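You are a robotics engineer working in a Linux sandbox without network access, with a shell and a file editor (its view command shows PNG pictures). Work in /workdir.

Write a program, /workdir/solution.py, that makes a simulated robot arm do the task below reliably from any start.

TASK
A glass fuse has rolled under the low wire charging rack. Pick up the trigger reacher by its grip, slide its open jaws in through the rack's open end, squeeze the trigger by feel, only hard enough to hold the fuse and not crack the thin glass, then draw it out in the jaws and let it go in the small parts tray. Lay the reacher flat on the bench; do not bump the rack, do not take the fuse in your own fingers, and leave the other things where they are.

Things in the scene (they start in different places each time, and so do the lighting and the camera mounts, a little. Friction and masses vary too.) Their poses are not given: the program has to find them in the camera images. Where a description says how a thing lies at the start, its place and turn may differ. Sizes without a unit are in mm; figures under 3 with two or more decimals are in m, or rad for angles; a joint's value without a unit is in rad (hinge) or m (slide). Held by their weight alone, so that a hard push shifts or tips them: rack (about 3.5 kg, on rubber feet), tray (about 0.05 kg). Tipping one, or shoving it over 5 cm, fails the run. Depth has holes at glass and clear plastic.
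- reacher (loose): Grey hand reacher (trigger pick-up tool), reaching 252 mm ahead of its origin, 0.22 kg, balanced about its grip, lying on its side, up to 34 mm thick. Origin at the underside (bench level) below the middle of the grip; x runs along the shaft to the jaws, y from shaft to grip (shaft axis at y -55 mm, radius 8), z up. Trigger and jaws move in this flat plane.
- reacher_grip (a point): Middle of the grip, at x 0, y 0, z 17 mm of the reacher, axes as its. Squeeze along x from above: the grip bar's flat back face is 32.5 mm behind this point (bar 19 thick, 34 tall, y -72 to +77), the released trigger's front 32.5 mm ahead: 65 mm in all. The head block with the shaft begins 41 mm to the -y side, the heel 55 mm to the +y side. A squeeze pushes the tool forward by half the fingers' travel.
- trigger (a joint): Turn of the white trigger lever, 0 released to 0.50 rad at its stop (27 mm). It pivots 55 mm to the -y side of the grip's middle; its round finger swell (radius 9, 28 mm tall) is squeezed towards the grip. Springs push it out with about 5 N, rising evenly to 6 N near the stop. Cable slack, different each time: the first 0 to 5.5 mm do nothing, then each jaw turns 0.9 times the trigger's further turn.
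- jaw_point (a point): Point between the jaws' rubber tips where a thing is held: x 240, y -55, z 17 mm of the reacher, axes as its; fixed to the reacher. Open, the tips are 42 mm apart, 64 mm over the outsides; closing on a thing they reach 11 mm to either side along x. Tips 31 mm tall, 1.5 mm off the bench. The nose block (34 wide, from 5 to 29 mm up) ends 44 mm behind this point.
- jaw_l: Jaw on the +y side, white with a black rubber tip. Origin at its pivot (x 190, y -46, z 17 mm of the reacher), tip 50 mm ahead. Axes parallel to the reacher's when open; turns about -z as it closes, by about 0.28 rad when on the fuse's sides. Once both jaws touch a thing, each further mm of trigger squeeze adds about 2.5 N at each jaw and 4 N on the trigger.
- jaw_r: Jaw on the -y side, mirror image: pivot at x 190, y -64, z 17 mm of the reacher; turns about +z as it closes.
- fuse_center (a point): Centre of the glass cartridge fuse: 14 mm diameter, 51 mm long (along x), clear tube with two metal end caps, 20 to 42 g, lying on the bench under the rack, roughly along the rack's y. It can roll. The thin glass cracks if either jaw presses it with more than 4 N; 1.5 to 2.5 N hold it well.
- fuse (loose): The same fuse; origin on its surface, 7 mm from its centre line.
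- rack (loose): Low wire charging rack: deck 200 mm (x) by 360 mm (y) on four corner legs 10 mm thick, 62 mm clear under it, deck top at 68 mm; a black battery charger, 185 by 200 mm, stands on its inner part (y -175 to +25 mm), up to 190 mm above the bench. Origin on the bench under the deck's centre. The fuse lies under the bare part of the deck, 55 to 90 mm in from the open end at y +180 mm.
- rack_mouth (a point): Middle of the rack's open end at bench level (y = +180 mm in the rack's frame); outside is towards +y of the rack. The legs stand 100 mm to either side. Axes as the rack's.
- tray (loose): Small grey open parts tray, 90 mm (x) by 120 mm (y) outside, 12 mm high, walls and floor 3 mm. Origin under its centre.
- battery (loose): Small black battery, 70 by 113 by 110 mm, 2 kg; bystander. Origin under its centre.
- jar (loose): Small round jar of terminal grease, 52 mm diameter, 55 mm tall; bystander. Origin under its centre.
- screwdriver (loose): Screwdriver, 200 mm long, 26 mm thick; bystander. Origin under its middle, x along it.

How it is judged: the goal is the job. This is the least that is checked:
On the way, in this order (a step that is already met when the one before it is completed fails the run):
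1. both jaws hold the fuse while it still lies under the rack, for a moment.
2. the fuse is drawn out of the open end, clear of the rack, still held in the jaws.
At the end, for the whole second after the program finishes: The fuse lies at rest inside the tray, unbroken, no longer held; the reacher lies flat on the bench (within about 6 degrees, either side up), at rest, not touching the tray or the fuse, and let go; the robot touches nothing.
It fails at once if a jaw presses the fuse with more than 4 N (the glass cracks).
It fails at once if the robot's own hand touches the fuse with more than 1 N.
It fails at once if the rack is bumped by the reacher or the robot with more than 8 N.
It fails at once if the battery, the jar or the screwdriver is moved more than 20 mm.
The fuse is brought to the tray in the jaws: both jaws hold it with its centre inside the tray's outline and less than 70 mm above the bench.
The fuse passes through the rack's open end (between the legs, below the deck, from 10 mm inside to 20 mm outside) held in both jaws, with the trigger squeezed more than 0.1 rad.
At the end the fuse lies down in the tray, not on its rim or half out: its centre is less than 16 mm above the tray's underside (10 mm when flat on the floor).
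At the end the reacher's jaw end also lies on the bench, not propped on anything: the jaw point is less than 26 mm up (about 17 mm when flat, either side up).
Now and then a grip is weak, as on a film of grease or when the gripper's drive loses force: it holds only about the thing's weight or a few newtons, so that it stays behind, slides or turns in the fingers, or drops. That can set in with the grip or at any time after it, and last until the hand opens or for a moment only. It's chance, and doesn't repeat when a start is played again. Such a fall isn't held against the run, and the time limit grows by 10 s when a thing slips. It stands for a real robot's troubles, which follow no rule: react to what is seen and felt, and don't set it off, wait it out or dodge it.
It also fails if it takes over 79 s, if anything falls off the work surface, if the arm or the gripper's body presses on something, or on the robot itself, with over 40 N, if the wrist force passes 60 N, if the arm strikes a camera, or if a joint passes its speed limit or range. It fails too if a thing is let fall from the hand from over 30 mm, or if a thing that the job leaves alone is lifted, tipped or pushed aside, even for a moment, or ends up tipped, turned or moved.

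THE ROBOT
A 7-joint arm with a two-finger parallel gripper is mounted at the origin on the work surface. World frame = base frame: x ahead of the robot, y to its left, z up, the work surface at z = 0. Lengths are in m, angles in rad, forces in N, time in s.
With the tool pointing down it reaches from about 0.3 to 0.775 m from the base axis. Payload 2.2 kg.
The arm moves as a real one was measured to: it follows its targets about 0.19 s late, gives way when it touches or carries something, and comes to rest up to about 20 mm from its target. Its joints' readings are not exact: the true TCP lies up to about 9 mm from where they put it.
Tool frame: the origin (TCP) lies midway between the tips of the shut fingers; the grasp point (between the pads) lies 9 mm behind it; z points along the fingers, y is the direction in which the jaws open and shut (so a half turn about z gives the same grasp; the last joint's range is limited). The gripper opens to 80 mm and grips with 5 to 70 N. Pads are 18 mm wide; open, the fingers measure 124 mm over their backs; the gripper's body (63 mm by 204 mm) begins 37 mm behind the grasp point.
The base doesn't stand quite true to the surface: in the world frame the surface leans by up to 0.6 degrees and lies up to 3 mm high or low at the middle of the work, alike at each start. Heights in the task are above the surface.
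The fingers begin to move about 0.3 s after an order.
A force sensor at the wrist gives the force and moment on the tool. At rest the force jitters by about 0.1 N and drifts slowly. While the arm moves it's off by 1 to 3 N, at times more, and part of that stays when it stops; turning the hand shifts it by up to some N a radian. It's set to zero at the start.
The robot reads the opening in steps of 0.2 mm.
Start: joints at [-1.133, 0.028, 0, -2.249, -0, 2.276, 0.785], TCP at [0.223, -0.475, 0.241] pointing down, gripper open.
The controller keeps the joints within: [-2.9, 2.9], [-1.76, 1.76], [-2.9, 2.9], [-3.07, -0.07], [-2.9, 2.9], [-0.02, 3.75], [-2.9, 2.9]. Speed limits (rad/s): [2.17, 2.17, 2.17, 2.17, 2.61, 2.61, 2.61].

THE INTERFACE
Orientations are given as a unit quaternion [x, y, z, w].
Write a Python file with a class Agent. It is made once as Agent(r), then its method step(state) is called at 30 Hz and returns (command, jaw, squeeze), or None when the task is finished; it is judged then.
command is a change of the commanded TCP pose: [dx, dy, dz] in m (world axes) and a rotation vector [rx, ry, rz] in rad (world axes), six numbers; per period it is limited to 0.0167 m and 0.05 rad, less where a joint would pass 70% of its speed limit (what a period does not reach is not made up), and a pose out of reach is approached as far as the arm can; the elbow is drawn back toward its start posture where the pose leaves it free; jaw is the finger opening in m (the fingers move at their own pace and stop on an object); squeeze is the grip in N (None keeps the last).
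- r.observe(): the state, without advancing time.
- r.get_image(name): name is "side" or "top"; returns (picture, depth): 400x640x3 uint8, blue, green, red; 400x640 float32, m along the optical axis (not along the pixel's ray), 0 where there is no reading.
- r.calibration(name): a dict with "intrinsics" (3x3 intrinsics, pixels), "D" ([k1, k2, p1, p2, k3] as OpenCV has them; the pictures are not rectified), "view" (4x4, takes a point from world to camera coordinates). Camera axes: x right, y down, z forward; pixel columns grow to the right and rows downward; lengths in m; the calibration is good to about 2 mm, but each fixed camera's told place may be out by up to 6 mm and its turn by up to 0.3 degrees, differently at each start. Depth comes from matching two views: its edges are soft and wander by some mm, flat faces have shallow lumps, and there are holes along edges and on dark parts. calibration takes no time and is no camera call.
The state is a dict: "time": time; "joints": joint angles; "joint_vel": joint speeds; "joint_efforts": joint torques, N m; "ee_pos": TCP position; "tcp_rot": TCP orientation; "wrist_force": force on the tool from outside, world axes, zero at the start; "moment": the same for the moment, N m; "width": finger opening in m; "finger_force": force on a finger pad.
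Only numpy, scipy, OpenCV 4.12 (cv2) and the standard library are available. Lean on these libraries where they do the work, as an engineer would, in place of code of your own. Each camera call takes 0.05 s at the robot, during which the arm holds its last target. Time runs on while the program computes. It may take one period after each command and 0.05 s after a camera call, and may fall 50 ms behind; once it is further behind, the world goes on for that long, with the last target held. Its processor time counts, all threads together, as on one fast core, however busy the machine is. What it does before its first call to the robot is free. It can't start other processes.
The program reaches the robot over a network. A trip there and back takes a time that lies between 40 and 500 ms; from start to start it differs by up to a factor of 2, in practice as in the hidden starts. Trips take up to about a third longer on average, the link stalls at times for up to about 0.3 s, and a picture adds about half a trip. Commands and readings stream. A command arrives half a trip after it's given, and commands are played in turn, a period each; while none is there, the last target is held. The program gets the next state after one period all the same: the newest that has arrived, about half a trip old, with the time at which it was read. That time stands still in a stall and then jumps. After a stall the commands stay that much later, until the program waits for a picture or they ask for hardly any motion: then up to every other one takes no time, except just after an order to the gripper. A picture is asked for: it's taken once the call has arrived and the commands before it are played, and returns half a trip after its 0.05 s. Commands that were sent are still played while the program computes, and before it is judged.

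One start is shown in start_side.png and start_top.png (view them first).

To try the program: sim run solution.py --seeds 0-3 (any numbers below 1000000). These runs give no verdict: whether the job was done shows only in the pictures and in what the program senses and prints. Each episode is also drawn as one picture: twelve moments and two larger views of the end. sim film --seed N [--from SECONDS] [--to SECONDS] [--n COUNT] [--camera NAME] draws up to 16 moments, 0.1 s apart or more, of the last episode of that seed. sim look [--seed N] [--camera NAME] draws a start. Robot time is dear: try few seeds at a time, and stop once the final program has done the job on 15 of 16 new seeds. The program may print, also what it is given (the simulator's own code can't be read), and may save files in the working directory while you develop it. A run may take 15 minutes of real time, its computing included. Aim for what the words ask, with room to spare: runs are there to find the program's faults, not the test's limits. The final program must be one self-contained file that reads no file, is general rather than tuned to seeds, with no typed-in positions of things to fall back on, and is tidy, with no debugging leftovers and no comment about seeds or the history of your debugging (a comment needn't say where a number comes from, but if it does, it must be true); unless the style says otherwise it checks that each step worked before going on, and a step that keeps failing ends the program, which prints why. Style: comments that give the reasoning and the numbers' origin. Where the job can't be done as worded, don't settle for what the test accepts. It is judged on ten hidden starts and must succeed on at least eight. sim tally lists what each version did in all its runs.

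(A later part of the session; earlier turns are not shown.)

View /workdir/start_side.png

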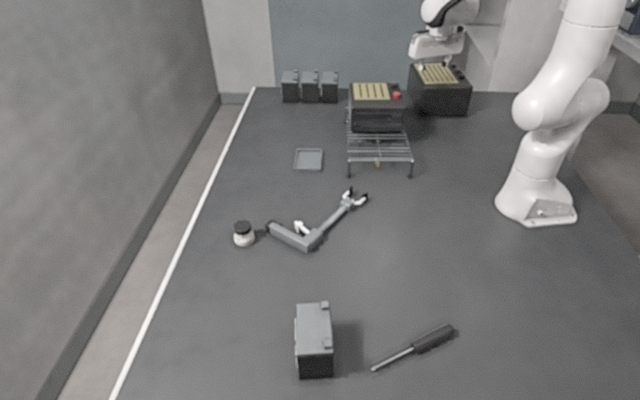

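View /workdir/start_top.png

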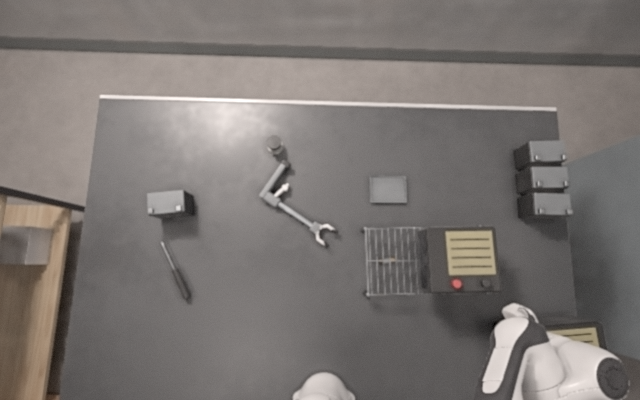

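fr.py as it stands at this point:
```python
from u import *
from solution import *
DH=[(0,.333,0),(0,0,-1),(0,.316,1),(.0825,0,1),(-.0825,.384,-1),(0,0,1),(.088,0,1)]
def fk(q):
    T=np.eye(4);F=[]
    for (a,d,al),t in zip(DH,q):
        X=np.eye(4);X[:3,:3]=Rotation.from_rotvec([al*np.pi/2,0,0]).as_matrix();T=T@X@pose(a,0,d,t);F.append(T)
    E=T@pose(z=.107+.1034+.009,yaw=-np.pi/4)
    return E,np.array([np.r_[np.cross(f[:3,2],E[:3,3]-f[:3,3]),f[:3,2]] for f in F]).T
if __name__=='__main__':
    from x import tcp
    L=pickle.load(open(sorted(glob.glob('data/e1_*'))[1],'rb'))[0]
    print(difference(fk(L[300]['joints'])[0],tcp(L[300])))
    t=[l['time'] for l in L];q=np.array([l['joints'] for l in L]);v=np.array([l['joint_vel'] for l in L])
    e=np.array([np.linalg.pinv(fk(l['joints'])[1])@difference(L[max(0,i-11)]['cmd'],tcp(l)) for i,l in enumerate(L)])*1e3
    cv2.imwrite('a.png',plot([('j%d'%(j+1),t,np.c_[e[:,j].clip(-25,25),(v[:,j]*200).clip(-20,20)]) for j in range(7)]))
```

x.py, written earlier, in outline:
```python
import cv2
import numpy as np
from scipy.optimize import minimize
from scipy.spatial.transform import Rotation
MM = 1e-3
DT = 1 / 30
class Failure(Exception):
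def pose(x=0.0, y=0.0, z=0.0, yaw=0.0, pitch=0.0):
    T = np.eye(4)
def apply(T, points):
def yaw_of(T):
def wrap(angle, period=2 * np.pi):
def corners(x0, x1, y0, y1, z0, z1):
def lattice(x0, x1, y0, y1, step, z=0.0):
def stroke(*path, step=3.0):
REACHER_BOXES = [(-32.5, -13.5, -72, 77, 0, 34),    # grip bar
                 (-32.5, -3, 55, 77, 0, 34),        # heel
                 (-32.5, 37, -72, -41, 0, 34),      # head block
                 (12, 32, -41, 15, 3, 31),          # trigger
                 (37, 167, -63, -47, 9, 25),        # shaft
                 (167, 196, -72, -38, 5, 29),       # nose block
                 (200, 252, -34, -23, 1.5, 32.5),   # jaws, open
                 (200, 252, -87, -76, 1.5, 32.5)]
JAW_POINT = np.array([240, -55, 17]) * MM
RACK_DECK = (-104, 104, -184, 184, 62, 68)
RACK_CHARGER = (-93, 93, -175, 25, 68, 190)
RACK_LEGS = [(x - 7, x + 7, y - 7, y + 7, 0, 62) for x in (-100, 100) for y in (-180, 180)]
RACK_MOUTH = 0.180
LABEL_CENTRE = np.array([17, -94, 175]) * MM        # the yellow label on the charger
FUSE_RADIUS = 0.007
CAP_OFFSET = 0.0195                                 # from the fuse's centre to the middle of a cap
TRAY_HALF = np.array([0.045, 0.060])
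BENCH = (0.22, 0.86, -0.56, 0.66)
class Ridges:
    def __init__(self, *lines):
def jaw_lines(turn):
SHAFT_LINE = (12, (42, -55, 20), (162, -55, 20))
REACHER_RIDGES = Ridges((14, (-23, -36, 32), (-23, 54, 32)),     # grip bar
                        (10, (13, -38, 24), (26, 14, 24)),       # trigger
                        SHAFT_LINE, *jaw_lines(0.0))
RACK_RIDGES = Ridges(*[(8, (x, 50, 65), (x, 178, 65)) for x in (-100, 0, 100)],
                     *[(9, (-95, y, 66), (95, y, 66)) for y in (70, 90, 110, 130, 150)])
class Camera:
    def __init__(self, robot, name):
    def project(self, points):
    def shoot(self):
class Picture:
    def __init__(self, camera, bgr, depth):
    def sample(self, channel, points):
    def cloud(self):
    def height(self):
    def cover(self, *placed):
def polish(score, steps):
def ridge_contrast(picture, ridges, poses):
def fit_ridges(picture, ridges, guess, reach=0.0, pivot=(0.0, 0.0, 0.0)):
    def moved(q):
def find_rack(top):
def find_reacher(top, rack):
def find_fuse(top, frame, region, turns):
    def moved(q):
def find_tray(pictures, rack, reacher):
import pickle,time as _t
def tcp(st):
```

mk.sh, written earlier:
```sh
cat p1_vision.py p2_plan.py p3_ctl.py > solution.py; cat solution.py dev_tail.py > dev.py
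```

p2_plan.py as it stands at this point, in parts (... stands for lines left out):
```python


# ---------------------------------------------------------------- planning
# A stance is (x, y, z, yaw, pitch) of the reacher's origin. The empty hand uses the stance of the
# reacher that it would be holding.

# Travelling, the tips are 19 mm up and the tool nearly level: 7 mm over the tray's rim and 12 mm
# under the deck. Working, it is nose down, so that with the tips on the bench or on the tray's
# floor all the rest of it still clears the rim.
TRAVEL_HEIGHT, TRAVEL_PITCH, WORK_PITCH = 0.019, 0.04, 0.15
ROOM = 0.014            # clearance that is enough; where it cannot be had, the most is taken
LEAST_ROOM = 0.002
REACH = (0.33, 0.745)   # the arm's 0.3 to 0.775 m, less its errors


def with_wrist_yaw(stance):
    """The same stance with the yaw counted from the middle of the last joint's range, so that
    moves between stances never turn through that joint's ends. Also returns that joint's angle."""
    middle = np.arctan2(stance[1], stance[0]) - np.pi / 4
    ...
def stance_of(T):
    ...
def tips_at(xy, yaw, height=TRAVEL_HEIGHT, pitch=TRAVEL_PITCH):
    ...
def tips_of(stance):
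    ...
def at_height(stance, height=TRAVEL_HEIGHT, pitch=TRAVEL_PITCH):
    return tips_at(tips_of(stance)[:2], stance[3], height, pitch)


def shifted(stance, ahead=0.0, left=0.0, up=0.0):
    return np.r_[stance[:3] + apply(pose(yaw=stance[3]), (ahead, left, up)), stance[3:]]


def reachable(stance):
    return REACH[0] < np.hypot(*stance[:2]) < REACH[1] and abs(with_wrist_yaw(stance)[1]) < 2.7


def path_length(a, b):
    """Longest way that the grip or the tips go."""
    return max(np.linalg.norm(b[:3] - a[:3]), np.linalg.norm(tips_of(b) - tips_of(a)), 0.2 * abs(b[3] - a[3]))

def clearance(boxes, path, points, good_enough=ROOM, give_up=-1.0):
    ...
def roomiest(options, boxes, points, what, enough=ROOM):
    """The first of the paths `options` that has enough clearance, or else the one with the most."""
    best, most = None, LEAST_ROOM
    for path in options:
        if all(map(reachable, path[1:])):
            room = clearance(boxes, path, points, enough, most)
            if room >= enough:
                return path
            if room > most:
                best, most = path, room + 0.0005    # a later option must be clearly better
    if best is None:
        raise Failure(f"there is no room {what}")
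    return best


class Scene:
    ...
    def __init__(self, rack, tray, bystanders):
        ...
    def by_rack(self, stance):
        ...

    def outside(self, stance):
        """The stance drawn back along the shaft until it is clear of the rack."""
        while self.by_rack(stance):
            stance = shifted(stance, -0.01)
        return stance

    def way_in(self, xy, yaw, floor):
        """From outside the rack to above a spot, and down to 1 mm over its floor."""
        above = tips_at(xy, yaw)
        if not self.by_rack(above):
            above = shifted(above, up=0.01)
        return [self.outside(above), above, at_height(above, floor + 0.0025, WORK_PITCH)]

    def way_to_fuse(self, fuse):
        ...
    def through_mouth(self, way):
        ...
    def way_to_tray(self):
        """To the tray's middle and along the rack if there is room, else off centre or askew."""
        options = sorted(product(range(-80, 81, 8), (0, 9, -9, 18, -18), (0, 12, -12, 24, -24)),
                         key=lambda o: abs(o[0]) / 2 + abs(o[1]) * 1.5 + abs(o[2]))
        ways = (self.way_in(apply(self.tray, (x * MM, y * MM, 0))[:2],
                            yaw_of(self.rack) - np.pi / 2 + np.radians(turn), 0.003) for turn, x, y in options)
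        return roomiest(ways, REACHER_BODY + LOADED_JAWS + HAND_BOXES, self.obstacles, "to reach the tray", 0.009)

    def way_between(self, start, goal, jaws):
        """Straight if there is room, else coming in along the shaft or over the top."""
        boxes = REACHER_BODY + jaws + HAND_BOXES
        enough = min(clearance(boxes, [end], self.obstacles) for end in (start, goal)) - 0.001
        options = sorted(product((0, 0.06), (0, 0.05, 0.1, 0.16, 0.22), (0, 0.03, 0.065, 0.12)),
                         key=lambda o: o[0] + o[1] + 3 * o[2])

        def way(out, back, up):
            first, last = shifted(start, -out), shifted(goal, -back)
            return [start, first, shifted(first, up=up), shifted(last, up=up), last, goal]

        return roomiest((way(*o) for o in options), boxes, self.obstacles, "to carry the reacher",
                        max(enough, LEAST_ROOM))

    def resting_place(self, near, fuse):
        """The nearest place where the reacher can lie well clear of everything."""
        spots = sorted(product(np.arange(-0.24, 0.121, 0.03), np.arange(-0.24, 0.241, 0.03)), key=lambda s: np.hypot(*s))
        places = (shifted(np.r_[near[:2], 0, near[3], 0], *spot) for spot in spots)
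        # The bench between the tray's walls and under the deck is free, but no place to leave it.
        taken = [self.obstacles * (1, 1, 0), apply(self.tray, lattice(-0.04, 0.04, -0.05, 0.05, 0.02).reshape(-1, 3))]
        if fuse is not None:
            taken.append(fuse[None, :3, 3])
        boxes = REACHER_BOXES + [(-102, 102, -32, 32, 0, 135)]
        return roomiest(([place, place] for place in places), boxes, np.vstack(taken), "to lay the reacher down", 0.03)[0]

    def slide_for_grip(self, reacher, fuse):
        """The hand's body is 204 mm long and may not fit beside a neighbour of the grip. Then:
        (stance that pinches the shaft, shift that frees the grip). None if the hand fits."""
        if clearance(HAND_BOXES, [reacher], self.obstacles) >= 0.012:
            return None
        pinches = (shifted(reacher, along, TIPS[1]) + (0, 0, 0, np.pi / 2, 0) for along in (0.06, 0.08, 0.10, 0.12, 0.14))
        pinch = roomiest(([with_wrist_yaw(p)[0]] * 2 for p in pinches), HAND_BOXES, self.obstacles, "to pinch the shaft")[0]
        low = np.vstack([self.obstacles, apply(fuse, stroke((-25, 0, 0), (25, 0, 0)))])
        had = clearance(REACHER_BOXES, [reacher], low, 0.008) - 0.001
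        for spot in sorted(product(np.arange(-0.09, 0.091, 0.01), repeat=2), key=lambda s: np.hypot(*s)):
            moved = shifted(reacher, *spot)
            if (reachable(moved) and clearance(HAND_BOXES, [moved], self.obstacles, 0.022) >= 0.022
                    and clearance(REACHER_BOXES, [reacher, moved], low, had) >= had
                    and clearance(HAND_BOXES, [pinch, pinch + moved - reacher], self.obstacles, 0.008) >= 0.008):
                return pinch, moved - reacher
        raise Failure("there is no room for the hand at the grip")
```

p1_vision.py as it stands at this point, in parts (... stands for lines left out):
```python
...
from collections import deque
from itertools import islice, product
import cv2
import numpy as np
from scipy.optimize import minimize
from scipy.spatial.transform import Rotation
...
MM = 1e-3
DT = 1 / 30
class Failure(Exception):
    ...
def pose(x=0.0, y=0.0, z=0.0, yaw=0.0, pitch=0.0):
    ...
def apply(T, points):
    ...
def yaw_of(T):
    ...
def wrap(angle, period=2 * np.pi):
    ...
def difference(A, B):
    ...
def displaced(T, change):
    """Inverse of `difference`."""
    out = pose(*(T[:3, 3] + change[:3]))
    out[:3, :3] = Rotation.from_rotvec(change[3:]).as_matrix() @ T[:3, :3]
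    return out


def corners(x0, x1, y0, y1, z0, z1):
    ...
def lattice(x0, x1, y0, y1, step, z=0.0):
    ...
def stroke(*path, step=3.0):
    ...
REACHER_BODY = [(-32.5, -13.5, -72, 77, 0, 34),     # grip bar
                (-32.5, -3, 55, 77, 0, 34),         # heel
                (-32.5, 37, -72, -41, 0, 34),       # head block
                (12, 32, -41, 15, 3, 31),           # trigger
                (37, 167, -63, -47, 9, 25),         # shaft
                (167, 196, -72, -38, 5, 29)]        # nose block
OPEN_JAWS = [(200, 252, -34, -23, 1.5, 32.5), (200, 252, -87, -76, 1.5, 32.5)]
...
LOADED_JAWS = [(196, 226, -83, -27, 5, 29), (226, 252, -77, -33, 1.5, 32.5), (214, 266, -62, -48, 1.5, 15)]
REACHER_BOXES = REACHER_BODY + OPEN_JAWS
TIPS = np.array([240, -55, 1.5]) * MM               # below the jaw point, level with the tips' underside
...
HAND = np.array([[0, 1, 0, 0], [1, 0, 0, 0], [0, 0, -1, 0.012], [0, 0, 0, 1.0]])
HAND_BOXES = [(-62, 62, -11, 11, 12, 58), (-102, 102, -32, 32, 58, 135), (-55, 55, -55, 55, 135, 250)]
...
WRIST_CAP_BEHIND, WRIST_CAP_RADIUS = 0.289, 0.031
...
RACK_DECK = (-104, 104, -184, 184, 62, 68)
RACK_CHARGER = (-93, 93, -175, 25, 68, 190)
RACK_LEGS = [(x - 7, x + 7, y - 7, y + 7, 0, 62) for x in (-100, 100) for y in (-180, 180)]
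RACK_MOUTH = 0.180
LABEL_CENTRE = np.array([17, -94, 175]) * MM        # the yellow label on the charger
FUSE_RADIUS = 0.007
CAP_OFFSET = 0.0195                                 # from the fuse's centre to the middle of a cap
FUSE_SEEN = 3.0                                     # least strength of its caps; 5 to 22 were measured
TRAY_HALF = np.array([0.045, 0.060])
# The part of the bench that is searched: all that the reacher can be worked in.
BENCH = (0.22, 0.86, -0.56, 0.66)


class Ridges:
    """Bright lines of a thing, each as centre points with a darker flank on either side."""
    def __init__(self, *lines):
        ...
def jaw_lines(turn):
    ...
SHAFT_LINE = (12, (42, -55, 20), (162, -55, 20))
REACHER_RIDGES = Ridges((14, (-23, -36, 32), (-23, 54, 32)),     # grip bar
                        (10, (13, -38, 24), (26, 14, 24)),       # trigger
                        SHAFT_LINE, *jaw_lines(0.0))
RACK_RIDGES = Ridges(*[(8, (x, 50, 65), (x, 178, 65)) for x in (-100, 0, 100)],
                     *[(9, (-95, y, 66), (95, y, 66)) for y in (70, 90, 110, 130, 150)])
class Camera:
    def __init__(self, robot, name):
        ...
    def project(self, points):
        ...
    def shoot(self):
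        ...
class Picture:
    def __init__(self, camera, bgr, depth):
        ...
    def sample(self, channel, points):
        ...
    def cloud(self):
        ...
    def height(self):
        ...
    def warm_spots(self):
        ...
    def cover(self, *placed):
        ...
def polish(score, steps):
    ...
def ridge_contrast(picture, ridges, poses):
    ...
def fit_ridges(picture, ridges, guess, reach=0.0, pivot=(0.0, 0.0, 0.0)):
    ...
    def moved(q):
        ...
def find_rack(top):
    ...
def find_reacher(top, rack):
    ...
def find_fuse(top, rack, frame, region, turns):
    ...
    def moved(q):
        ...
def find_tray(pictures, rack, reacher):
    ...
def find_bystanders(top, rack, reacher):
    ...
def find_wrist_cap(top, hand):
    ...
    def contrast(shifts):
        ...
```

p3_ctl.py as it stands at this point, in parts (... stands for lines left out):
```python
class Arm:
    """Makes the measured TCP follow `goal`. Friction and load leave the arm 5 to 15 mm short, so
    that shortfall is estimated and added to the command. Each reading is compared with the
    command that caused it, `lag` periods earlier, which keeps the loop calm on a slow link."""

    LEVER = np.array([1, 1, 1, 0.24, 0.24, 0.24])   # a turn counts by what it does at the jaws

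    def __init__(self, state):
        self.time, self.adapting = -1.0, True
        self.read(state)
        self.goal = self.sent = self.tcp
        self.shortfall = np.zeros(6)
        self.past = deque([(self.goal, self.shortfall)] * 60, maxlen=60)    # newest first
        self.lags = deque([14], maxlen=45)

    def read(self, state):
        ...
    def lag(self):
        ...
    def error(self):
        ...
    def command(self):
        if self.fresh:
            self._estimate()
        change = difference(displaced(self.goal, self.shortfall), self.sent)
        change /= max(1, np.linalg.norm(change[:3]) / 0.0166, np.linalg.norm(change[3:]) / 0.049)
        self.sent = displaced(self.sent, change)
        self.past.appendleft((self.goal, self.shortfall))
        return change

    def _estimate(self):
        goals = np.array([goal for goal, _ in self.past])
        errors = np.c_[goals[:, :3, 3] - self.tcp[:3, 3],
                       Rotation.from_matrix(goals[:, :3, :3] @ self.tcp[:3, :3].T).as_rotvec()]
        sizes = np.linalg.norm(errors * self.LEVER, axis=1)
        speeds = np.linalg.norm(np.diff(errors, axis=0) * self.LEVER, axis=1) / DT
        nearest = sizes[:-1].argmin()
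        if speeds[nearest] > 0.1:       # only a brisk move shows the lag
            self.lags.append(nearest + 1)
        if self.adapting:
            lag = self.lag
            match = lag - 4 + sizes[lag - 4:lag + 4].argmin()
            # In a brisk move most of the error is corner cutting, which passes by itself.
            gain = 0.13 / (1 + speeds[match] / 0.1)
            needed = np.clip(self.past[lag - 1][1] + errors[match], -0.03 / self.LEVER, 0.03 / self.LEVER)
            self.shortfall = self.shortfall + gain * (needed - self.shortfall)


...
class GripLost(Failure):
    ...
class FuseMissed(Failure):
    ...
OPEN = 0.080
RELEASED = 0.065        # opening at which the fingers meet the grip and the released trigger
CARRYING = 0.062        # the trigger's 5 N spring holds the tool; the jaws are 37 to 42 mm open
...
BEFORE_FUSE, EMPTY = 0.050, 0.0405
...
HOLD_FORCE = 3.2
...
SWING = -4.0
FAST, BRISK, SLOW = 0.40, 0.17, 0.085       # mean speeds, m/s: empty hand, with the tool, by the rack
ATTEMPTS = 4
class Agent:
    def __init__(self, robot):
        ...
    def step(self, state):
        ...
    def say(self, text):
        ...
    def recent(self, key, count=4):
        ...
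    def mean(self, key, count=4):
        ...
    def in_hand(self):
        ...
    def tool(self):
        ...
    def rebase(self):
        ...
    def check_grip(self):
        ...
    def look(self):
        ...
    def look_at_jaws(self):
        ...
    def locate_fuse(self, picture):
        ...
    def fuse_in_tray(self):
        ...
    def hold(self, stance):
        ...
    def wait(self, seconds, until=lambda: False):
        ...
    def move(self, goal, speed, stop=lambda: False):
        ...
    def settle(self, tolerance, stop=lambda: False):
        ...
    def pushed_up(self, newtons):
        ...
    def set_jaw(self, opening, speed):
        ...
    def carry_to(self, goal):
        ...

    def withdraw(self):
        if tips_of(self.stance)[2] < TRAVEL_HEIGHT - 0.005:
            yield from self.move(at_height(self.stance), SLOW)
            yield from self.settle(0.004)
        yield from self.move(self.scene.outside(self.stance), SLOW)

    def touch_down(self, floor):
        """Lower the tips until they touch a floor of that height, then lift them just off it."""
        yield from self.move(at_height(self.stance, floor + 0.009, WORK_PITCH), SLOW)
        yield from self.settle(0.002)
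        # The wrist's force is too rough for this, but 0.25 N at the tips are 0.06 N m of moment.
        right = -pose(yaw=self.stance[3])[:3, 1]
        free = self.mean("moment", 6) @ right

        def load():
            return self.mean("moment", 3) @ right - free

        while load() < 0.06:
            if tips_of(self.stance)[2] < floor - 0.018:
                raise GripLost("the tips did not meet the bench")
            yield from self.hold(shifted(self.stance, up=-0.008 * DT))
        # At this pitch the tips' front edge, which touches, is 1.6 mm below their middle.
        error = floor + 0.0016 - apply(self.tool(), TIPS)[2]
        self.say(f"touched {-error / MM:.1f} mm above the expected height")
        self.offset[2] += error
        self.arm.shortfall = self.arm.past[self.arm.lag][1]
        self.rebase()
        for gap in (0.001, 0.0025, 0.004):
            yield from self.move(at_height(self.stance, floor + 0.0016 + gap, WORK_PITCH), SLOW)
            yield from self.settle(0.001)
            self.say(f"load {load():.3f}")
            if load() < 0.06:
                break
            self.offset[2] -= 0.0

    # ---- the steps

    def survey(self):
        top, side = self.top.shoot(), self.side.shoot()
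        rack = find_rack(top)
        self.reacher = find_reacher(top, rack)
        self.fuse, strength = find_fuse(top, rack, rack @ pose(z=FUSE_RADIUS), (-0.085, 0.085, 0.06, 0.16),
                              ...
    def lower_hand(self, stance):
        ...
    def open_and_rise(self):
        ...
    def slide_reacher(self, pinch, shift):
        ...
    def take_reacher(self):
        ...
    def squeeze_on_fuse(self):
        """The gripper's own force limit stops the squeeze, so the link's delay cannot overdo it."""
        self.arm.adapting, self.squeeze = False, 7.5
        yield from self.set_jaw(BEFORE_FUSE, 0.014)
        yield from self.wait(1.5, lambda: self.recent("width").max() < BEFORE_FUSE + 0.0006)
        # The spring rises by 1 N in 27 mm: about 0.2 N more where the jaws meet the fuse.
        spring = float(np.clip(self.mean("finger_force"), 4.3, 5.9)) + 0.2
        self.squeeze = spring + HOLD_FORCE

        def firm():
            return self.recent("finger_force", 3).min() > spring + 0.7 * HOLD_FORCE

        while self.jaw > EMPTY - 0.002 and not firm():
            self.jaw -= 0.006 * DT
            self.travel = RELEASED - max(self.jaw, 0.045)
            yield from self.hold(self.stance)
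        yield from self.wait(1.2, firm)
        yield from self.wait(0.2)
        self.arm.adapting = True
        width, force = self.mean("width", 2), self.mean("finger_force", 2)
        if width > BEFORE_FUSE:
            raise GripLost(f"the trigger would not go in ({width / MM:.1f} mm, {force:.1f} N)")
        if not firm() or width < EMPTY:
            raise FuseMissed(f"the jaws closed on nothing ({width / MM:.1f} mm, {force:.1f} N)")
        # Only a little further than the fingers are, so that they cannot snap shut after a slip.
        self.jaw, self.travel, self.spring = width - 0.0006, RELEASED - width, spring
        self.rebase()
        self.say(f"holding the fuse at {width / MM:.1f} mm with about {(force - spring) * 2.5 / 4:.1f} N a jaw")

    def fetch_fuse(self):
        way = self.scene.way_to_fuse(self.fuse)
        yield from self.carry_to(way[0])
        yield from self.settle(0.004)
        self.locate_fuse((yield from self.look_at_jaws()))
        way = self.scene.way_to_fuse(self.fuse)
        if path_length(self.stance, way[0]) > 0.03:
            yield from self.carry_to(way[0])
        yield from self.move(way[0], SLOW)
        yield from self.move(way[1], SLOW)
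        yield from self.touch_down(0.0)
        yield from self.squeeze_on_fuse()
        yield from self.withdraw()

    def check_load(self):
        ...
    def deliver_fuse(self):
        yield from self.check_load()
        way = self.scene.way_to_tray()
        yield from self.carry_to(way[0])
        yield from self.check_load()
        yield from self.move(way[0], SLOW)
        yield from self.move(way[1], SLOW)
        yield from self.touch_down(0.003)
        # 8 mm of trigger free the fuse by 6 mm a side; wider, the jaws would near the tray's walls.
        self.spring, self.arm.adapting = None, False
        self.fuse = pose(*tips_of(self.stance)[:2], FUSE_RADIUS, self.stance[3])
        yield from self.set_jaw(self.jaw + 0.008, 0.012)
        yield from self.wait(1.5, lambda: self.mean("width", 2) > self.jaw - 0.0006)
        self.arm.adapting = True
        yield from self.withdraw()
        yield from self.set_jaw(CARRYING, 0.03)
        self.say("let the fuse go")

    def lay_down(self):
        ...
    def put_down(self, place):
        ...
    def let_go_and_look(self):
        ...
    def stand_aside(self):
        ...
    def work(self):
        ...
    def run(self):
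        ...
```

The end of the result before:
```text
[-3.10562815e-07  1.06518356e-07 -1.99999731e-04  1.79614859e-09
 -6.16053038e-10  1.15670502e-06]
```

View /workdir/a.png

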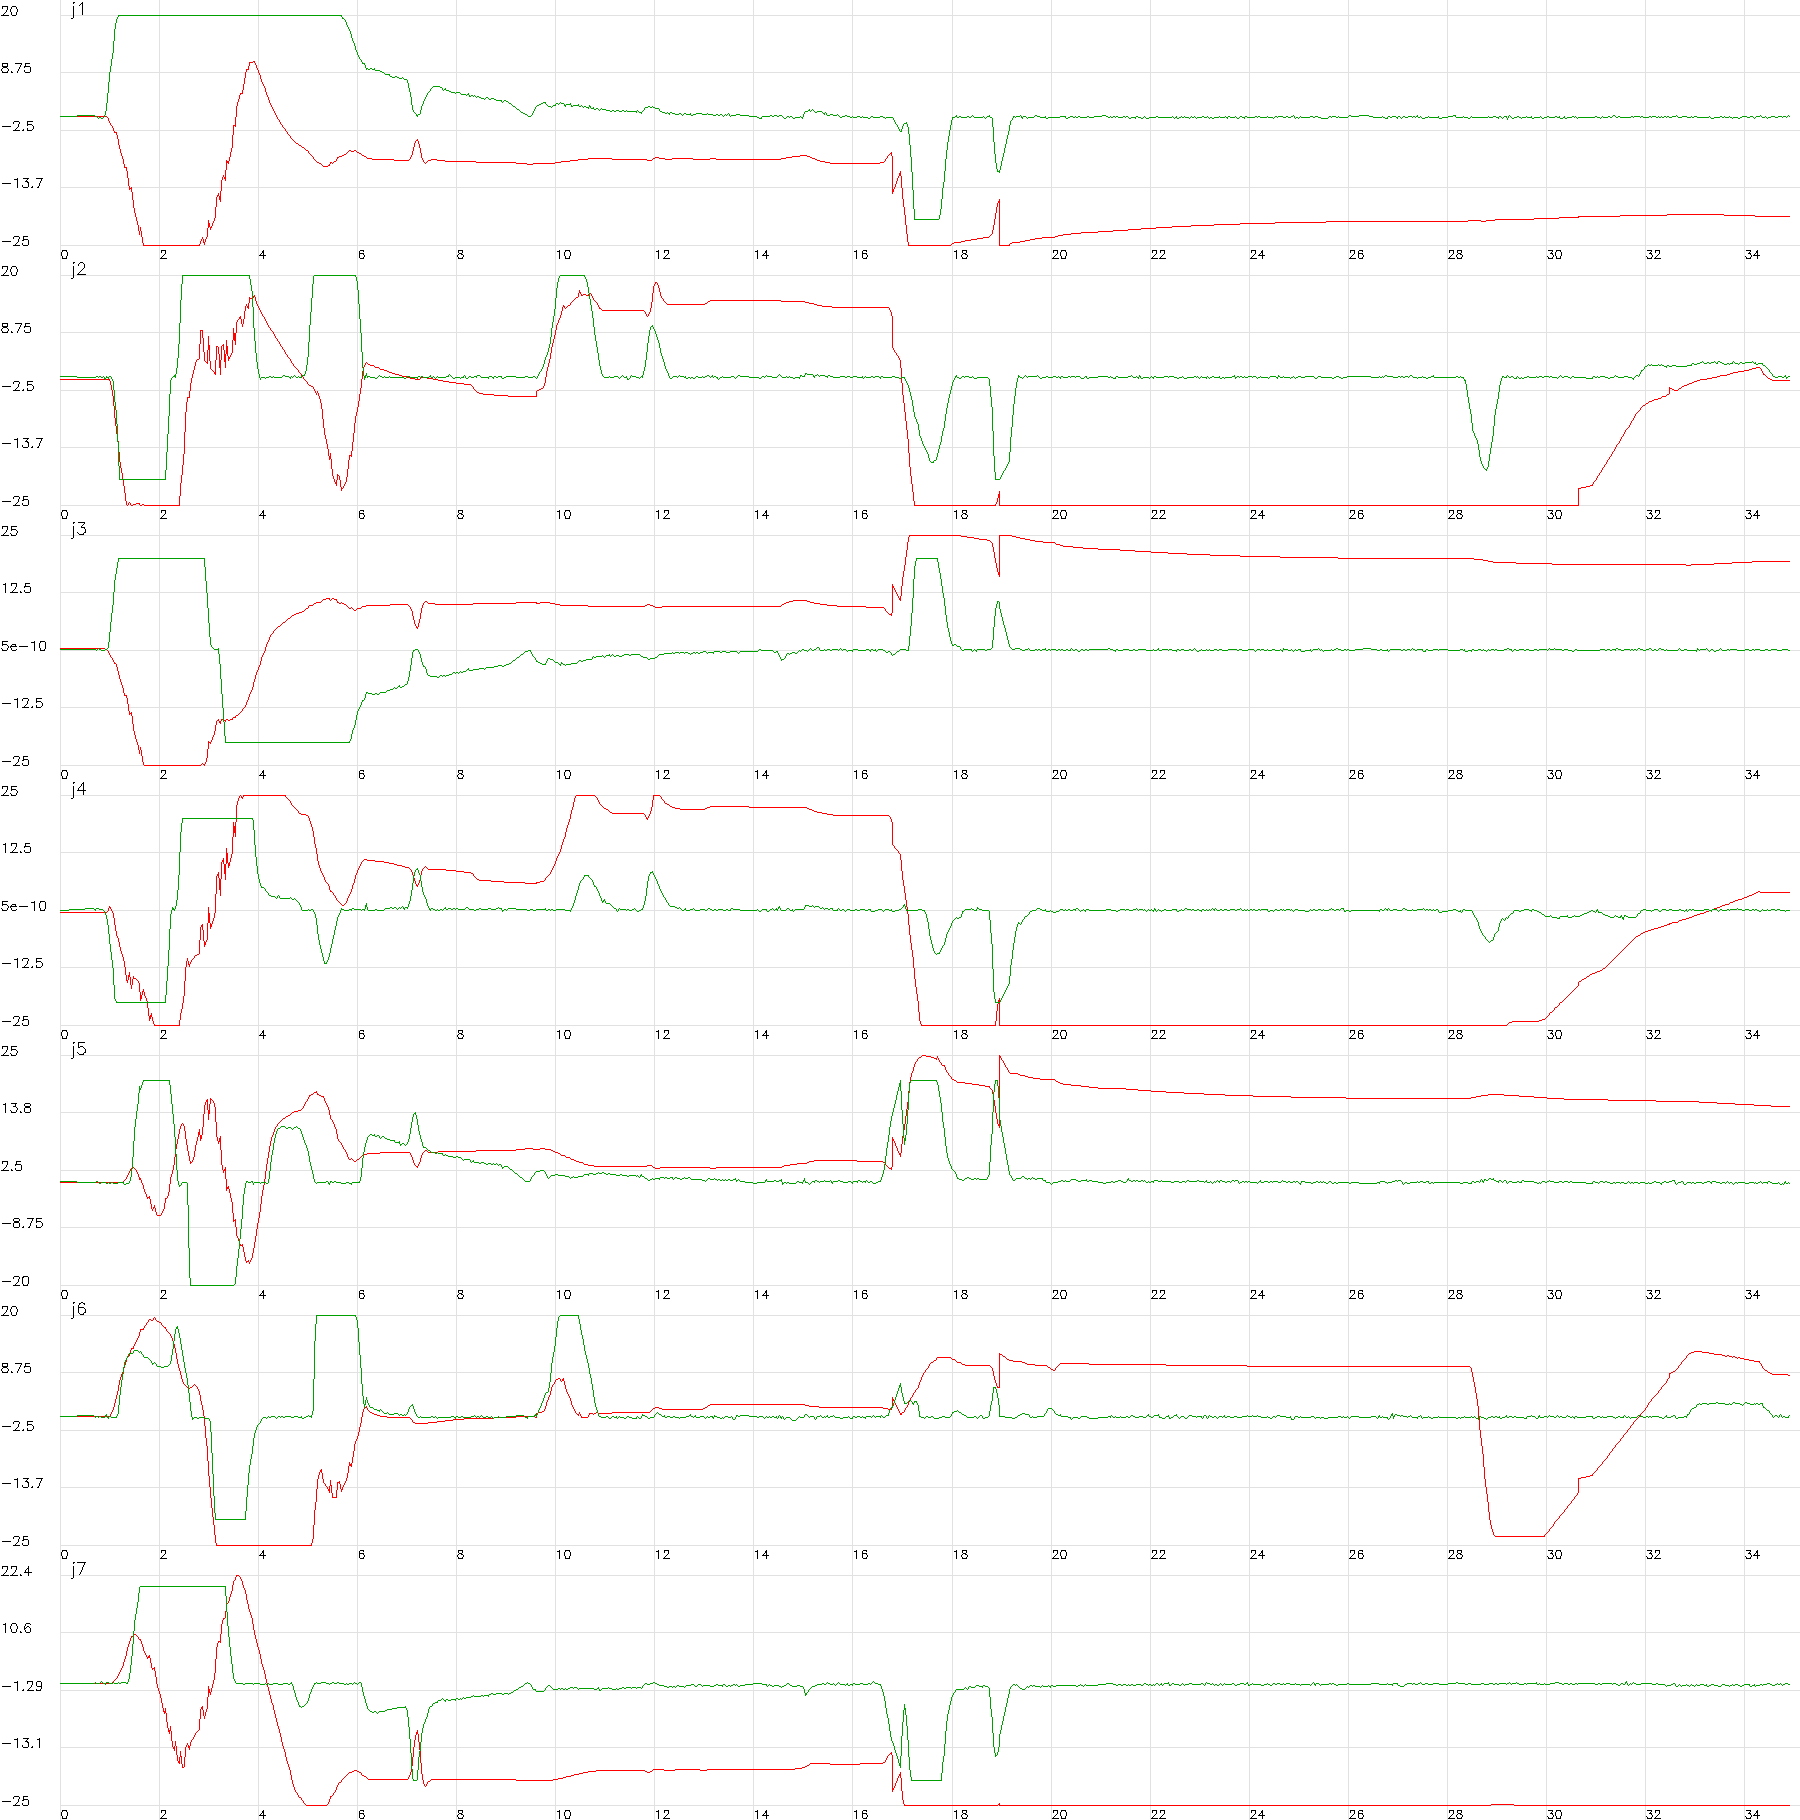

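```bash
cd /workdir; cat > fr2.py <<'E'
from fr import *
from x import tcp
from scipy.optimize import least_squares
np.set_printoptions(suppress=True,precision=1,linewidth=150)
runs=[pickle.load(open(f,'rb'))[0] for f in glob.glob('data/e1_*')]+[pickle.load(open(f,'rb'))['log'] for f in glob.glob('data/run_*')]
for mode in (0,1):
  S=[]
  for L in runs:
    sent=[l['cmd'] if 'cmd' in l else displaced(l['goal'],l['sh']) for l in L];d=13;n=len(L)-d
    J=np.array([fk(l['joints'])[1] for l in L[d:]]);Jm=J.copy()
    if mode: Jm[:,:,2]=0
    ds=np.array([difference(sent[i],sent[max(i-1,0)]) for i in range(n)])
    dq=np.einsum('nij,nj->ni',np.linalg.pinv(Jm),ds)
    e=np.array([difference(sent[i],tcp(L[i+d])) for i in range(n)])
    sp=np.linalg.norm(ds*Arm.LEVER,axis=1)*30;ok=np.array([sp[max(0,i-6):i+7].max()<.015 for i in range(n)])
    hold=np.array([l['finger_force']>3 and l['ee_pos'][2]>.02 for l in L[d:]])
    S.append((J,dq,e,ok,hold))
  def res(p):
    o=[]
    for J,dq,e,ok,hold in S:
        z=np.zeros(7);Z=[];b=abs(p[:7])
        for x in dq: z=np.minimum(np.maximum(z+x,-b),b);Z.append(z)
        r=(e-np.einsum('nij,nj->ni',J,np.array(Z))-hold[:,None]*[0,0,p[7],0,0,0])[ok];o.append((r-r.mean(0))*Arm.LEVER*1e3)
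    return np.vstack(o)
  f=least_squares(lambda p:res(p).ravel(),np.r_[[.01]*7,.002],x_scale=.01,diff_step=.05,loss='soft_l1',max_nfev=15)
  print(f.x*1e3,res(np.zeros(8)).std(0),res(f.x).std(0))
E
python3 fr2.py
```

```text
[  1.1   6.4   0.3   7.7   8.7  11.8 -15.4   7.5] [3.7 1.6 4.1 1.9 2.2 1.9] [2.2 1.  2.9 1.3 1.4 1.2]
[    0.9     6.4 -1234.8     7.9    12.5    11.9    17.4     7.5] [3.7 1.6 4.1 1.9 2.2 1.9] [2.1 1.1 3.  1.2 1.5 1.2]
```

```bash
cd /workdir; sed -i 's/for mode in (0,1)/for mode in (0,)/; s/np.array(Z))-hold\[:,None\]\*\[0,0,p\[7\],0,0,0\])/np.array(Z)+(hold[:,None]*p[7:14]+p[14:21])*J[:,2]))/; s/np.r_\[\[.01\]\*7,.002\]/np.r_[[.008]*7,[.01]*7,[.002]*7]/; s/np.zeros(8)/np.zeros(21)/' fr2.py; time python3 fr2.py
```

```text
[      1.4       6.9       0.4       7.        5.6      11.8      12.3 -349570.5      39.6     -19.7     -73.3     352.3      97.6 -218075.6
    9827.4     -26.1      39.5      80.5      82.3    -271.2 -279435.4] [3.7 1.6 4.1 1.9 2.2 1.9] [2.1 1.  2.6 1.3 1.3 1.2]

real	0m8.979s
user	0m17.555s
sys	0m0.084s
```

```bash
cd /workdir; python3 - <<'E'
s=open('p2_plan.py').read()
s=s.replace('''# under the deck. Working, it is nose down, so that with the tips on the bench or on the tray's
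# floor all the rest of it still clears the rim.
TRAVEL_HEIGHT, TRAVEL_PITCH, WORK_PITCH = 0.019, 0.04, 0.15''','''# under the deck. At the steep pitch all of it but the tips clears the rim when they are down.
TRAVEL_HEIGHT, TRAVEL_PITCH, STEEP_PITCH = 0.019, 0.045, 0.15''')
s=s.replace('''        if all(map(reachable, path[1:])):
            room = clearance(boxes, path, points, enough, most)
            if room >= enough:
                return path
            if room > most:
                best, most = path, room + 0.0005    # a later option must be clearly better
''','''        room = clearance(boxes, path, points, enough, most)
        if room >= enough:
            return path
        if room > most:
            best, most = path, room + 0.0005    # a later option must be clearly better
''')
s=s.replace('''def reachable(stance):
    return REACH[0] < np.hypot(*stance[:2]) < REACH[1] and abs(with_wrist_yaw(stance)[1]) < 2.7
''','''def reachable(path):
    return all(REACH[0] < np.hypot(*stance[:2]) < REACH[1] and abs(with_wrist_yaw(stance)[1]) < 2.7
               for stance in path)
''')
s=s.replace("REACH = (0.33, 0.745)","REACH = (0.32, 0.755)")
a=s.index('    def way_in(');b=s.index('    def way_between')
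s=s[:a]+'''    def way_in(self, xy, yaw, floor, pitch):
        """Stances outside the rack, above a spot, and down on its floor."""
        above = tips_at(xy, yaw)
        if not self.by_rack(above):
            above = shifted(above, up=0.01)
        return [self.outside(above), above, at_height(above, floor + 0.002, pitch)]

    def way_to_fuse(self, fuse):
        """Along the fuse and nearly level if there is room; closing jaws can turn it a little.
        Under the rack, only ways through the open end count."""
        inwards = yaw_of(self.rack) - np.pi / 2
        along = inwards + wrap(yaw_of(fuse) - inwards, np.pi)
        options = product((0, np.pi), np.radians([0, 4, -4, 8, -8, 12, -12, 17, -17, 22, -22]),
                          (TRAVEL_PITCH, 0.1, STEEP_PITCH))
        ways = (self.way_in(fuse[:2, 3], along + end + skew, 0.0, pitch) for end, skew, pitch in options)
        ways = (way for way in filter(reachable, ways) if not self.by_rack(way[1])
                or apply(np.linalg.inv(self.rack), tips_of(way[0]))[1] > RACK_MOUTH)
        return roomiest(ways, REACHER_BOXES + HAND_BOXES, self.obstacles, "to reach the fuse")

    def way_to_tray(self):
        """To the tray's middle and along the rack if there is room, else off centre or askew."""
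        options = sorted(product(range(-80, 81, 8), (0, 9, -9, 18, -18), (0, 12, -12, 24, -24)),
                         key=lambda o: abs(o[0]) / 2 + abs(o[1]) * 1.5 + abs(o[2]))
        ways = (self.way_in(apply(self.tray, (x * MM, y * MM, 0))[:2],
                            yaw_of(self.rack) - np.pi / 2 + np.radians(turn), TRAY_FLOOR, STEEP_PITCH)
                for turn, x, y in options)
        return roomiest(filter(reachable, ways), REACHER_BODY + LOADED_JAWS + HAND_BOXES, self.obstacles,
                        "to reach the tray", 0.008)

'''+s[b:]
s=s.replace('''        def way(out, back, up):
            first, last = shifted(start, -out), shifted(goal, -back)
            return [start, first, shifted(first, up=up), shifted(last, up=up), last, goal]

        return roomiest((way(*o) for o in options), boxes, self.obstacles, "to carry the reacher",
                        max(enough, LEAST_ROOM))
''','''        def ways():
            for out, back, up in options:
                first, last = shifted(start, -out), shifted(goal, -back)
                if (not out or reachable([first])) and (not back or reachable([last])):
                    yield [start, first, shifted(first, up=up), shifted(last, up=up), last, goal]

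        return roomiest(ways(), boxes, self.obstacles, "to carry the reacher", max(enough, LEAST_ROOM))
''')
s=s.replace('''roomiest(([place, place] for place in places), boxes, np.vstack(taken), "to lay the reacher down", 0.03)[0]''','''roomiest(filter(reachable, places), boxes, np.vstack(taken), "to lay the reacher down", 0.03)[0]''').replace("places = (shifted(np.r_[near[:2], 0, near[3], 0], *spot) for","places = ([shifted(np.r_[near[:2], 0, near[3], 0], *spot)] for")
s=s.replace("roomiest(([with_wrist_yaw(p)[0]] * 2 for p in pinches), HAND_BOXES, self.obstacles, ","roomiest(filter(reachable, ([with_wrist_yaw(p)[0]] for p in pinches)), HAND_BOXES,\n                         self.obstacles, ").replace("reachable(moved)","reachable([moved])")
open('p2_plan.py','w').write(s)
s=open('p1_vision.py').read()
s=s.replace("TRAY_HALF = np.array([0.045, 0.060])","TRAY_HALF, TRAY_FLOOR = np.array([0.045, 0.060]), 0.003")
open('p1_vision.py','w').write(s)

s=open('p3_ctl.py').read()
a=s.index('class Arm');b=s.index('    def __init__(self, state)')
s=s[:a]+'''def jacobian(joints, tcp):
    """Of the TCP. The links are a Franka Panda's (modified DH); they reproduce the reported TCP."""
    links = [(0, 0.333, 0), (0, 0, -1), (0, 0.316, 1), (0.0825, 0, 1), (-0.0825, 0.384, -1), (0, 0, 1), (0.088, 0, 1)]
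    T, frames = np.eye(4), []
    for (a, d, quarter), angle in zip(links, joints):
        c, s = 1 - abs(quarter), quarter
        T = T @ [[1, 0, 0, 0], [0, c, -s, 0], [0, s, c, 0], [0, 0, 0, 1]] @ pose(a, 0, d, angle)
        frames.append(T)
    axes, origins = np.array(frames)[:, :3, 2], np.array(frames)[:, :3, 3]
    return np.c_[np.cross(axes, tcp[:3, 3] - origins), axes].T


class Arm:
    """Makes the measured TCP follow `goal`. Friction and load leave the arm 5 to 15 mm short.
    The friction is fed forward joint by joint; the shortfall that remains is estimated and added
    to the command. Each reading is compared with the command that caused it, `lag` periods
    earlier, which keeps the loop calm on a slow link."""

    LEVER = np.array([1, 1, 1, 0.24, 0.24, 0.24])   # a turn counts by what it does at the jaws
    # How far each joint trails its target in the direction of its motion; fitted to logged moves.
    STICKING = np.array([1.2, 6.5, 0.3, 7.3, 7.0, 11.8, 13.0]) * 1e-3

'''+s[b:]
s=s.replace("        self.shortfall = np.zeros(6)\n","        self.shortfall, self.trail = np.zeros(6), np.zeros(7)\n")
s=s.replace('''.as_matrix()

    @property''','''.as_matrix()
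        self.jacobian = jacobian(state["joints"], self.tcp)

    @property''')
s=s.replace('''        change = difference(displaced(self.goal, self.shortfall), self.sent)
''','''        # A joint that turns back crosses its dead band five times as fast as its goal moves.
        turning = np.linalg.pinv(self.jacobian) @ difference(self.goal, self.past[0][0])
        self.trail = np.clip(self.trail + 5 * turning, -self.STICKING, self.STICKING)
        change = difference(displaced(self.goal, self.shortfall + self.jacobian @ self.trail), self.sent)
''')
s=s.replace("            match = lag - 4 + sizes[lag - 4:lag + 4].argmin()\n","            match = 3 + sizes[3:lag + 5].argmin()   # stalls change the lag: that is no error\n")
a=s.index('    def touch_down');b=s.index('    # ---- the steps')
s=s[:a]+'''    def touch_down(self, floor, pitch):
        """Lower the tips until they just touch a floor of that height. It has to be light: a few
        tenths of a newton there roll the tool in the fingers."""
        yield from self.move(at_height(self.stance, floor + 0.013, pitch), 0.03)
        yield from self.settle(0.003)
        # The wrist's force is too rough for this. 0.2 N at the tips are 0.05 N m of moment, and
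        # while the fingers hold a set opening, their force changes sooner still.
        right = -pose(yaw=self.stance[3])[:3, 1]
        moment, force = self.mean("moment", 6) @ right, self.mean("finger_force")
        while (self.mean("moment", 3) @ right - moment < 0.05
               and abs(self.mean("finger_force", 2) - force) < 0.06):
            if tips_of(self.stance)[2] < floor - 0.016:
                raise GripLost("the tips did not meet the bench")
            yield from self.hold(shifted(self.stance, up=-0.0055 * DT))
        error = floor + 0.001 - apply(self.tool(), TIPS)[2]
        self.say(f"touched {-error / MM:.1f} mm above the expected height; M {self.mean('moment', 3) @ right - moment:.3f} ff {self.mean('finger_force', 2) - force:.2f} err {np.round(difference(self.arm.goal, self.arm.tcp) / MM)}")
        # The commands under way take the hand 2 to 3 mm further; there it stays.
        self.offset[2] += error
        self.arm.adapting = False
        self.rebase()

'''+s[b:]
s=s.replace("touch_down(0.0)","touch_down(0.0, way[2][4])").replace("touch_down(0.003)","touch_down(TRAY_FLOOR, STEEP_PITCH)")
s=s.replace('''            yield from self.move(at_height(self.stance), SLOW)
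            yield from self.settle(0.004)''','''            yield from self.move(at_height(self.stance), 0.03)
            yield from self.settle(0.005)''')
s=s.replace("np.clip(self.mean(\"finger_force\"), 4.3, 5.9)","np.clip(self.mean(\"finger_force\"), 5.0, 5.8)")
open('p3_ctl.py','w').write(s)
E
sh mk.sh; python3 tp.py 2>&1| cut -c1-170; sim run dev.py --seeds 0-3
```

```text
0 f 11.7 2.5 True 1889 slide None out 30 fuse 20 12 tray 9 -80 [  0. -12.] len 67 261 255 [0.   0.02 0.   0.01 0.   0.01] 0.03
1 f 11.3 4.3 True 1869 slide None out 30 fuse 20 0 tray 9 -73 [ 9. -0.] len 210 165 120 [0.   0.   0.   0.01 0.   0.01] 0.02
2 f 17.6 2.7 True 1918 slide None out 30 fuse 20 0 tray 9 -73 [ 0. -0.] len 115 254 120 [0.   0.   0.   0.   0.   0.01] 0.01
3 f 18.0 3.6 True 1936 slide None out 30 fuse 20 0 tray 10 -84 [0. 0.] len 195 305 124 [0.   0.   0.   0.   0.   0.01] 0.01
4 f 17.9 2.4 True 1920 slide [-0.02 -0.04] out 30 fuse 20 0 tray 10 -86 [ 0. -0.] len 201 270 124 [0.01 0.   0.   0.   0.   0.01] 0.02
5 f 14.2 3.3 True 1940 slide None out 30 fuse 20 0 tray 9 -80 [0. 0.] len 231 126 180 [0.   0.01 0.01 0.   0.   0.01] 0.02
6 f 13.6 1.8 True 1840 slide None out 30 fuse 13 4 tray 10 -93 [0. 0.] len 132 42 120 [0.   0.12 0.   0.   0.   0.01] 0.02
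7 f 22.1 3.1 True 1913 slide None out 13 fuse 18 0 tray 5 -67 [0. 0.] len 56 202 282 [0.   0.   0.   0.   0.   0.03] 0.02
8 f 17.2 3.0 True 1882 slide None out 30 fuse 20 0 tray 9 -70 [9. 0.] len 224 143 124 [0.   0.01 0.   0.01 0.   0.01] 0.02
9 f 15.7 2.7 True 1851 slide None out 30 fuse 20 0 tray 10 -88 [0. 0.] len 100 368 222 [0.   0.   0.   0.   0.02 0.01] 0.01
10 f 11.6 4.1 True 1940 slide [-0.01 -0.03] out 30 fuse 20 0 tray 10 -86 [-0.  0.] len 210 231 120 [0.   0.   0.   0.   0.   0.01] 0.01
11 f 10.8 2.4 True 1941 slide None out 30 fuse 20 0 tray 10 -95 [ 0. -0.] len 222 134 120 [0.   0.01 0.   0.   0.   0.01] 0.02
12 f 8.1 1.8 True 1930 slide None out 30 fuse 20 8 tray 9 -77 [0. 0.] len 40 215 128 [0.   0.01 0.   0.   0.   0.01] 0.02
13 f 10.5 2.4 True 1906 slide [-0.   -0.04] out 24 fuse 13 4 tray 8 -61 [9. 0.] len 255 89 0 [0.01 0.01 0.   0.09 0.   0.  ] 0.01
14 f 7.6 2.0 True 1914 slide None out 30 fuse 20 0 tray 10 -95 [-0.  0.] len 153 322 124 [0.   0.   0.   0.   0.   0.01] 0.02
15 f 4.7 2.1 True 1868 slide None out 30 fuse 20 0 tray 9 -72 [0. 0.] len 287 195 120 [0.   0.01 0.   0.   0.   0.01] 0.01
16 f 11.2 1.9 True 1895 slide None out 30 fuse 21 0 tray 10 -92 [0. 0.] len 244 508 398 [0.   0.   0.   0.   0.03 0.02] 0.02
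17 f 19.3 2.8 True 1926 slide [-0.   -0.04] out 30 fuse 20 0 tray 11 -88 [  0. -12.] len 41 341 305 [0.01 0.   0.   0.01 0.01 0.02] 0.01
18 f 14.5 2.3 True 1978 slide None out 23 fuse 20 0 tray 0 -60 [-9.  0.] len 46 261 108 [0.   0.   0.   0.02 0.   0.01] 0.02
19 f 15.3 1.6 True 1840 slide None out 30 fuse 20 0 tray 9 -64 [9. 0.] len 44 134 0 [0.   0.   0.   0.13 0.   0.  ] 0.02
20 f 11.4 2.8 True 1815 slide None out 30 fuse 21 0 tray 10 -88 [0. 0.] len 82 413 348 [0.   0.   0.   0.   0.02 0.04] 0.02
21 f 9.1 1.7 True 1793 slide [-0.01 -0.02] out 30 fuse 20 0 tray 10 -82 [-0. -0.] len 216 196 120 [0.   0.01 0.   0.   0.   0.01] 0.02
22 f 10.7 2.4 True 2087 slide None out 30 fuse 15 0 tray 10 -80 [0. 0.] len 190 242 120 [0.   0.01 0.   0.   0.01 0.01] 0.02
23 f 8.4 2.7 True 1868 slide None out 30 fuse 20 0 tray 10 -96 [-0.  0.] len 99 329 194 [0.   0.   0.   0.   0.01 0.01] 0.02
24 f 6.9 3.0 True 1806 slide None out 30 fuse 20 0 tray 10 -90 [0. 0.] len 124 178 120 [0.   0.01 0.   0.   0.   0.01] 0.02
25 f 19.3 1.7 True 1826 slide None out 30 fuse 20 0 tray 10 -84 [0. 0.] len 252 343 120 [0.   0.   0.   0.   0.   0.01] 0.01
26 f 12.5 3.0 True 1867 slide None out 30 fuse 20 0 tray 10 -87 [ 0. -0.] len 186 290 120 [0.   0.   0.   0.   0.   0.01] 0.01
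27 f 21.4 2.8 True 1962 slide None out 30 fuse 20 0 tray 10 -92 [0. 0.] len 88 374 120 [0.   0.   0.   0.   0.01 0.01] 0.02
28 f 14.0 3.5 True 1871 slide [-0.04 -0.01] out 25 fuse 20 0 tray 10 -93 [0. 0.] len 212 238 120 [0.01 0.   0.   0.   0.   0.01] 0.02
29 f 20.9 2.4 True 1830 slide None out 29 fuse 2 4 tray 10 -88 [ 0. -0.] len 237 132 120 [0.   0.01 0.   0.   0.   0.01] 0.01
30 f 11.0 2.3 True 1898 slide None out 30 fuse 20 0 tray 10 -89 [0. 0.] len 159 252 124 [0.   0.   0.   0.   0.   0.01] 0.01
31 f 16.5 1.9 True 1896 slide None out 25 fuse 20 0 tray 10 -90 [0. 0.] len 175 310 150 [0.   0.   0.   0.   0.01 0.01] 0.01
seed 0: ran (42.92 s, 0.61 s of it while the program computed)
  peaks (forces smoothed over 0.04 s; joint_speed as a share of its limit): {'wrist_N': 2.97, 'joint_speed': 0.61}
  printed:
    log 28529358
      9.3 s  holding the reacher with 4.9 N
     13.3 s  jaws seen -4 mm ahead, -9 mm left, -3 mm up, contrast 0.80 off [4.2 0.1 0. ]
     18.6 s  touched -0.3 mm above the expected height; M 0.023 ff -0.07 err [ 2. -0. -3. -2. -0.  2.]
     21.6 s  holding the fuse at 44.7 mm with about 1.9 N a jaw
     25.7 s  jaws seen -0 mm ahead, -8 mm left, -2 mm up, contrast 0.85 off [ 3.3 -0.1  0.3]
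     25.7 s  fuse in jaws [1.8 1.3 5.5] 19.1
     28.1 s  jaws seen -3 mm ahead, 1 mm left, -3 mm up, contrast 0.78 off [3.4 0.1 0.3]
     28.1 s  fuse in jaws [2.  1.3 5.5] 16.4
     31.8 s  touched 4.5 mm above the expected height; M 0.057 ff -0.02 err [-0.  1. -6. -5.  1.  1.]
     35.2 s  let the fuse go
     39.4 s  landed at -6.5
     41.2 s  done
    lag 9
seed 1: ran (45.74 s, 0.6 s of it while the program computed)
  peaks (forces smoothed over 0.04 s; joint_speed as a share of its limit): {'wrist_N': 3.26, 'joint_speed': 0.45}
  printed:
    log 34251382
      9.5 s  holding the reacher with 5.7 N
     14.2 s  jaws seen -5 mm ahead, -9 mm left, 2 mm up, contrast 0.75 off [-4.7  6.5  0. ]
     19.6 s  touched -1.6 mm above the expected height; M 0.022 ff 0.06 err [ 0. -0. -2. -0.  0.  0.]
     22.2 s  holding the fuse at 47.3 mm with about 1.9 N a jaw
     25.9 s  jaws seen -2 mm ahead, -6 mm left, -1 mm up, contrast 0.76 off [-5.1  7.   1.6]
     25.9 s  fuse in jaws [-2.9  0.8  5.5] 17.3
     29.5 s  jaws seen -2 mm ahead, 2 mm left, -5 mm up, contrast 0.75 off [-8.1  7.4  1.6]
     29.5 s  fuse in jaws [-2.   1.2  5.5] 12.9
     34.2 s  touched 5.8 mm above the expected height; M 0.051 ff -0.01 err [ 0. -0. -7.  0. -0. -1.]
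     37.3 s  let the fuse go
     41.9 s  landed at -6.7
     43.9 s  done
    lag 12
seed 2: ran (45.62 s, 0.66 s of it while the program computed)
  peaks (forces smoothed over 0.04 s; joint_speed as a share of its limit): {'wrist_N': 2.89, 'joint_speed': 0.51}
  printed:
    log 85478575
      9.1 s  holding the reacher with 5.7 N
     12.7 s  jaws seen -3 mm ahead, -10 mm left, -4 mm up, contrast 0.77 off [4.  0.5 0. ]
     18.9 s  touched -1.1 mm above the expected height; M 0.013 ff -0.08 err [ 2.  0. -3. -1. -0.  1.]
     21.6 s  holding the fuse at 47.4 mm with about 1.9 N a jaw
     25.7 s  jaws seen -3 mm ahead, -8 mm left, -3 mm up, contrast 0.76 off [3.4 0.9 1.1]
     25.7 s  fuse in jaws [-2.6  0.7  5.5] 15.4
     28.3 s  jaws seen -1 mm ahead, 2 mm left, -3 mm up, contrast 0.83 off [4.  0.3 1.1]
     28.3 s  fuse in jaws [-3.4 -0.5  5.5] 10.7
     33.2 s  touched 2.3 mm above the expected height; M 0.053 ff -0.00 err [ 1.  1. -5. -1. -3. -0.]
     36.3 s  let the fuse go
     41.7 s  landed at -3.8
     43.8 s  done
    lag 16
seed 3: ran (44.25 s, 0.61 s of it while the program computed)
  peaks (forces smoothed over 0.04 s; joint_speed as a share of its limit): {'wrist_N': 2.89, 'joint_speed': 0.37}
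  printed:
    log 67563223
      9.2 s  holding the reacher with 5.7 N
     12.9 s  jaws seen -0 mm ahead, -11 mm left, -1 mm up, contrast 0.82 off [-0.3 -2.1  0. ]
     19.3 s  touched -1.8 mm above the expected height; M 0.061 ff 0.05 err [-1. -0. -2. -1.  1.  1.]
     22.1 s  holding the fuse at 47.9 mm with about 1.9 N a jaw
     26.3 s  jaws seen -2 mm ahead, -6 mm left, 2 mm up, contrast 0.86 off [-1.2 -2.4  1.8]
     26.3 s  fuse in jaws [ 2.6 -1.3  5.5] 16.6
     28.8 s  jaws seen -3 mm ahead, 2 mm left, -2 mm up, contrast 0.70 off [-1.8 -3.9  1.8]
     28.8 s  fuse in jaws [ 1.7 -0.1  5.5] 15.4
     33.4 s  touched 1.6 mm above the expected height; M 0.050 ff 0.00 err [ 1.  1. -4. -2. -2.  0.]
     36.4 s  let the fuse go
     40.7 s  landed at -2.2
     42.6 s  done
    lag 12
seed 0 drawn, picture: /workdir/pics/film_42_0.png
seed 1 drawn, picture: /workdir/pics/film_42_1.png
seed 2 drawn, picture: /workdir/pics/film_42_2.png
seed 3 drawn, picture: /workdir/pics/film_42_3.png
4 run
```

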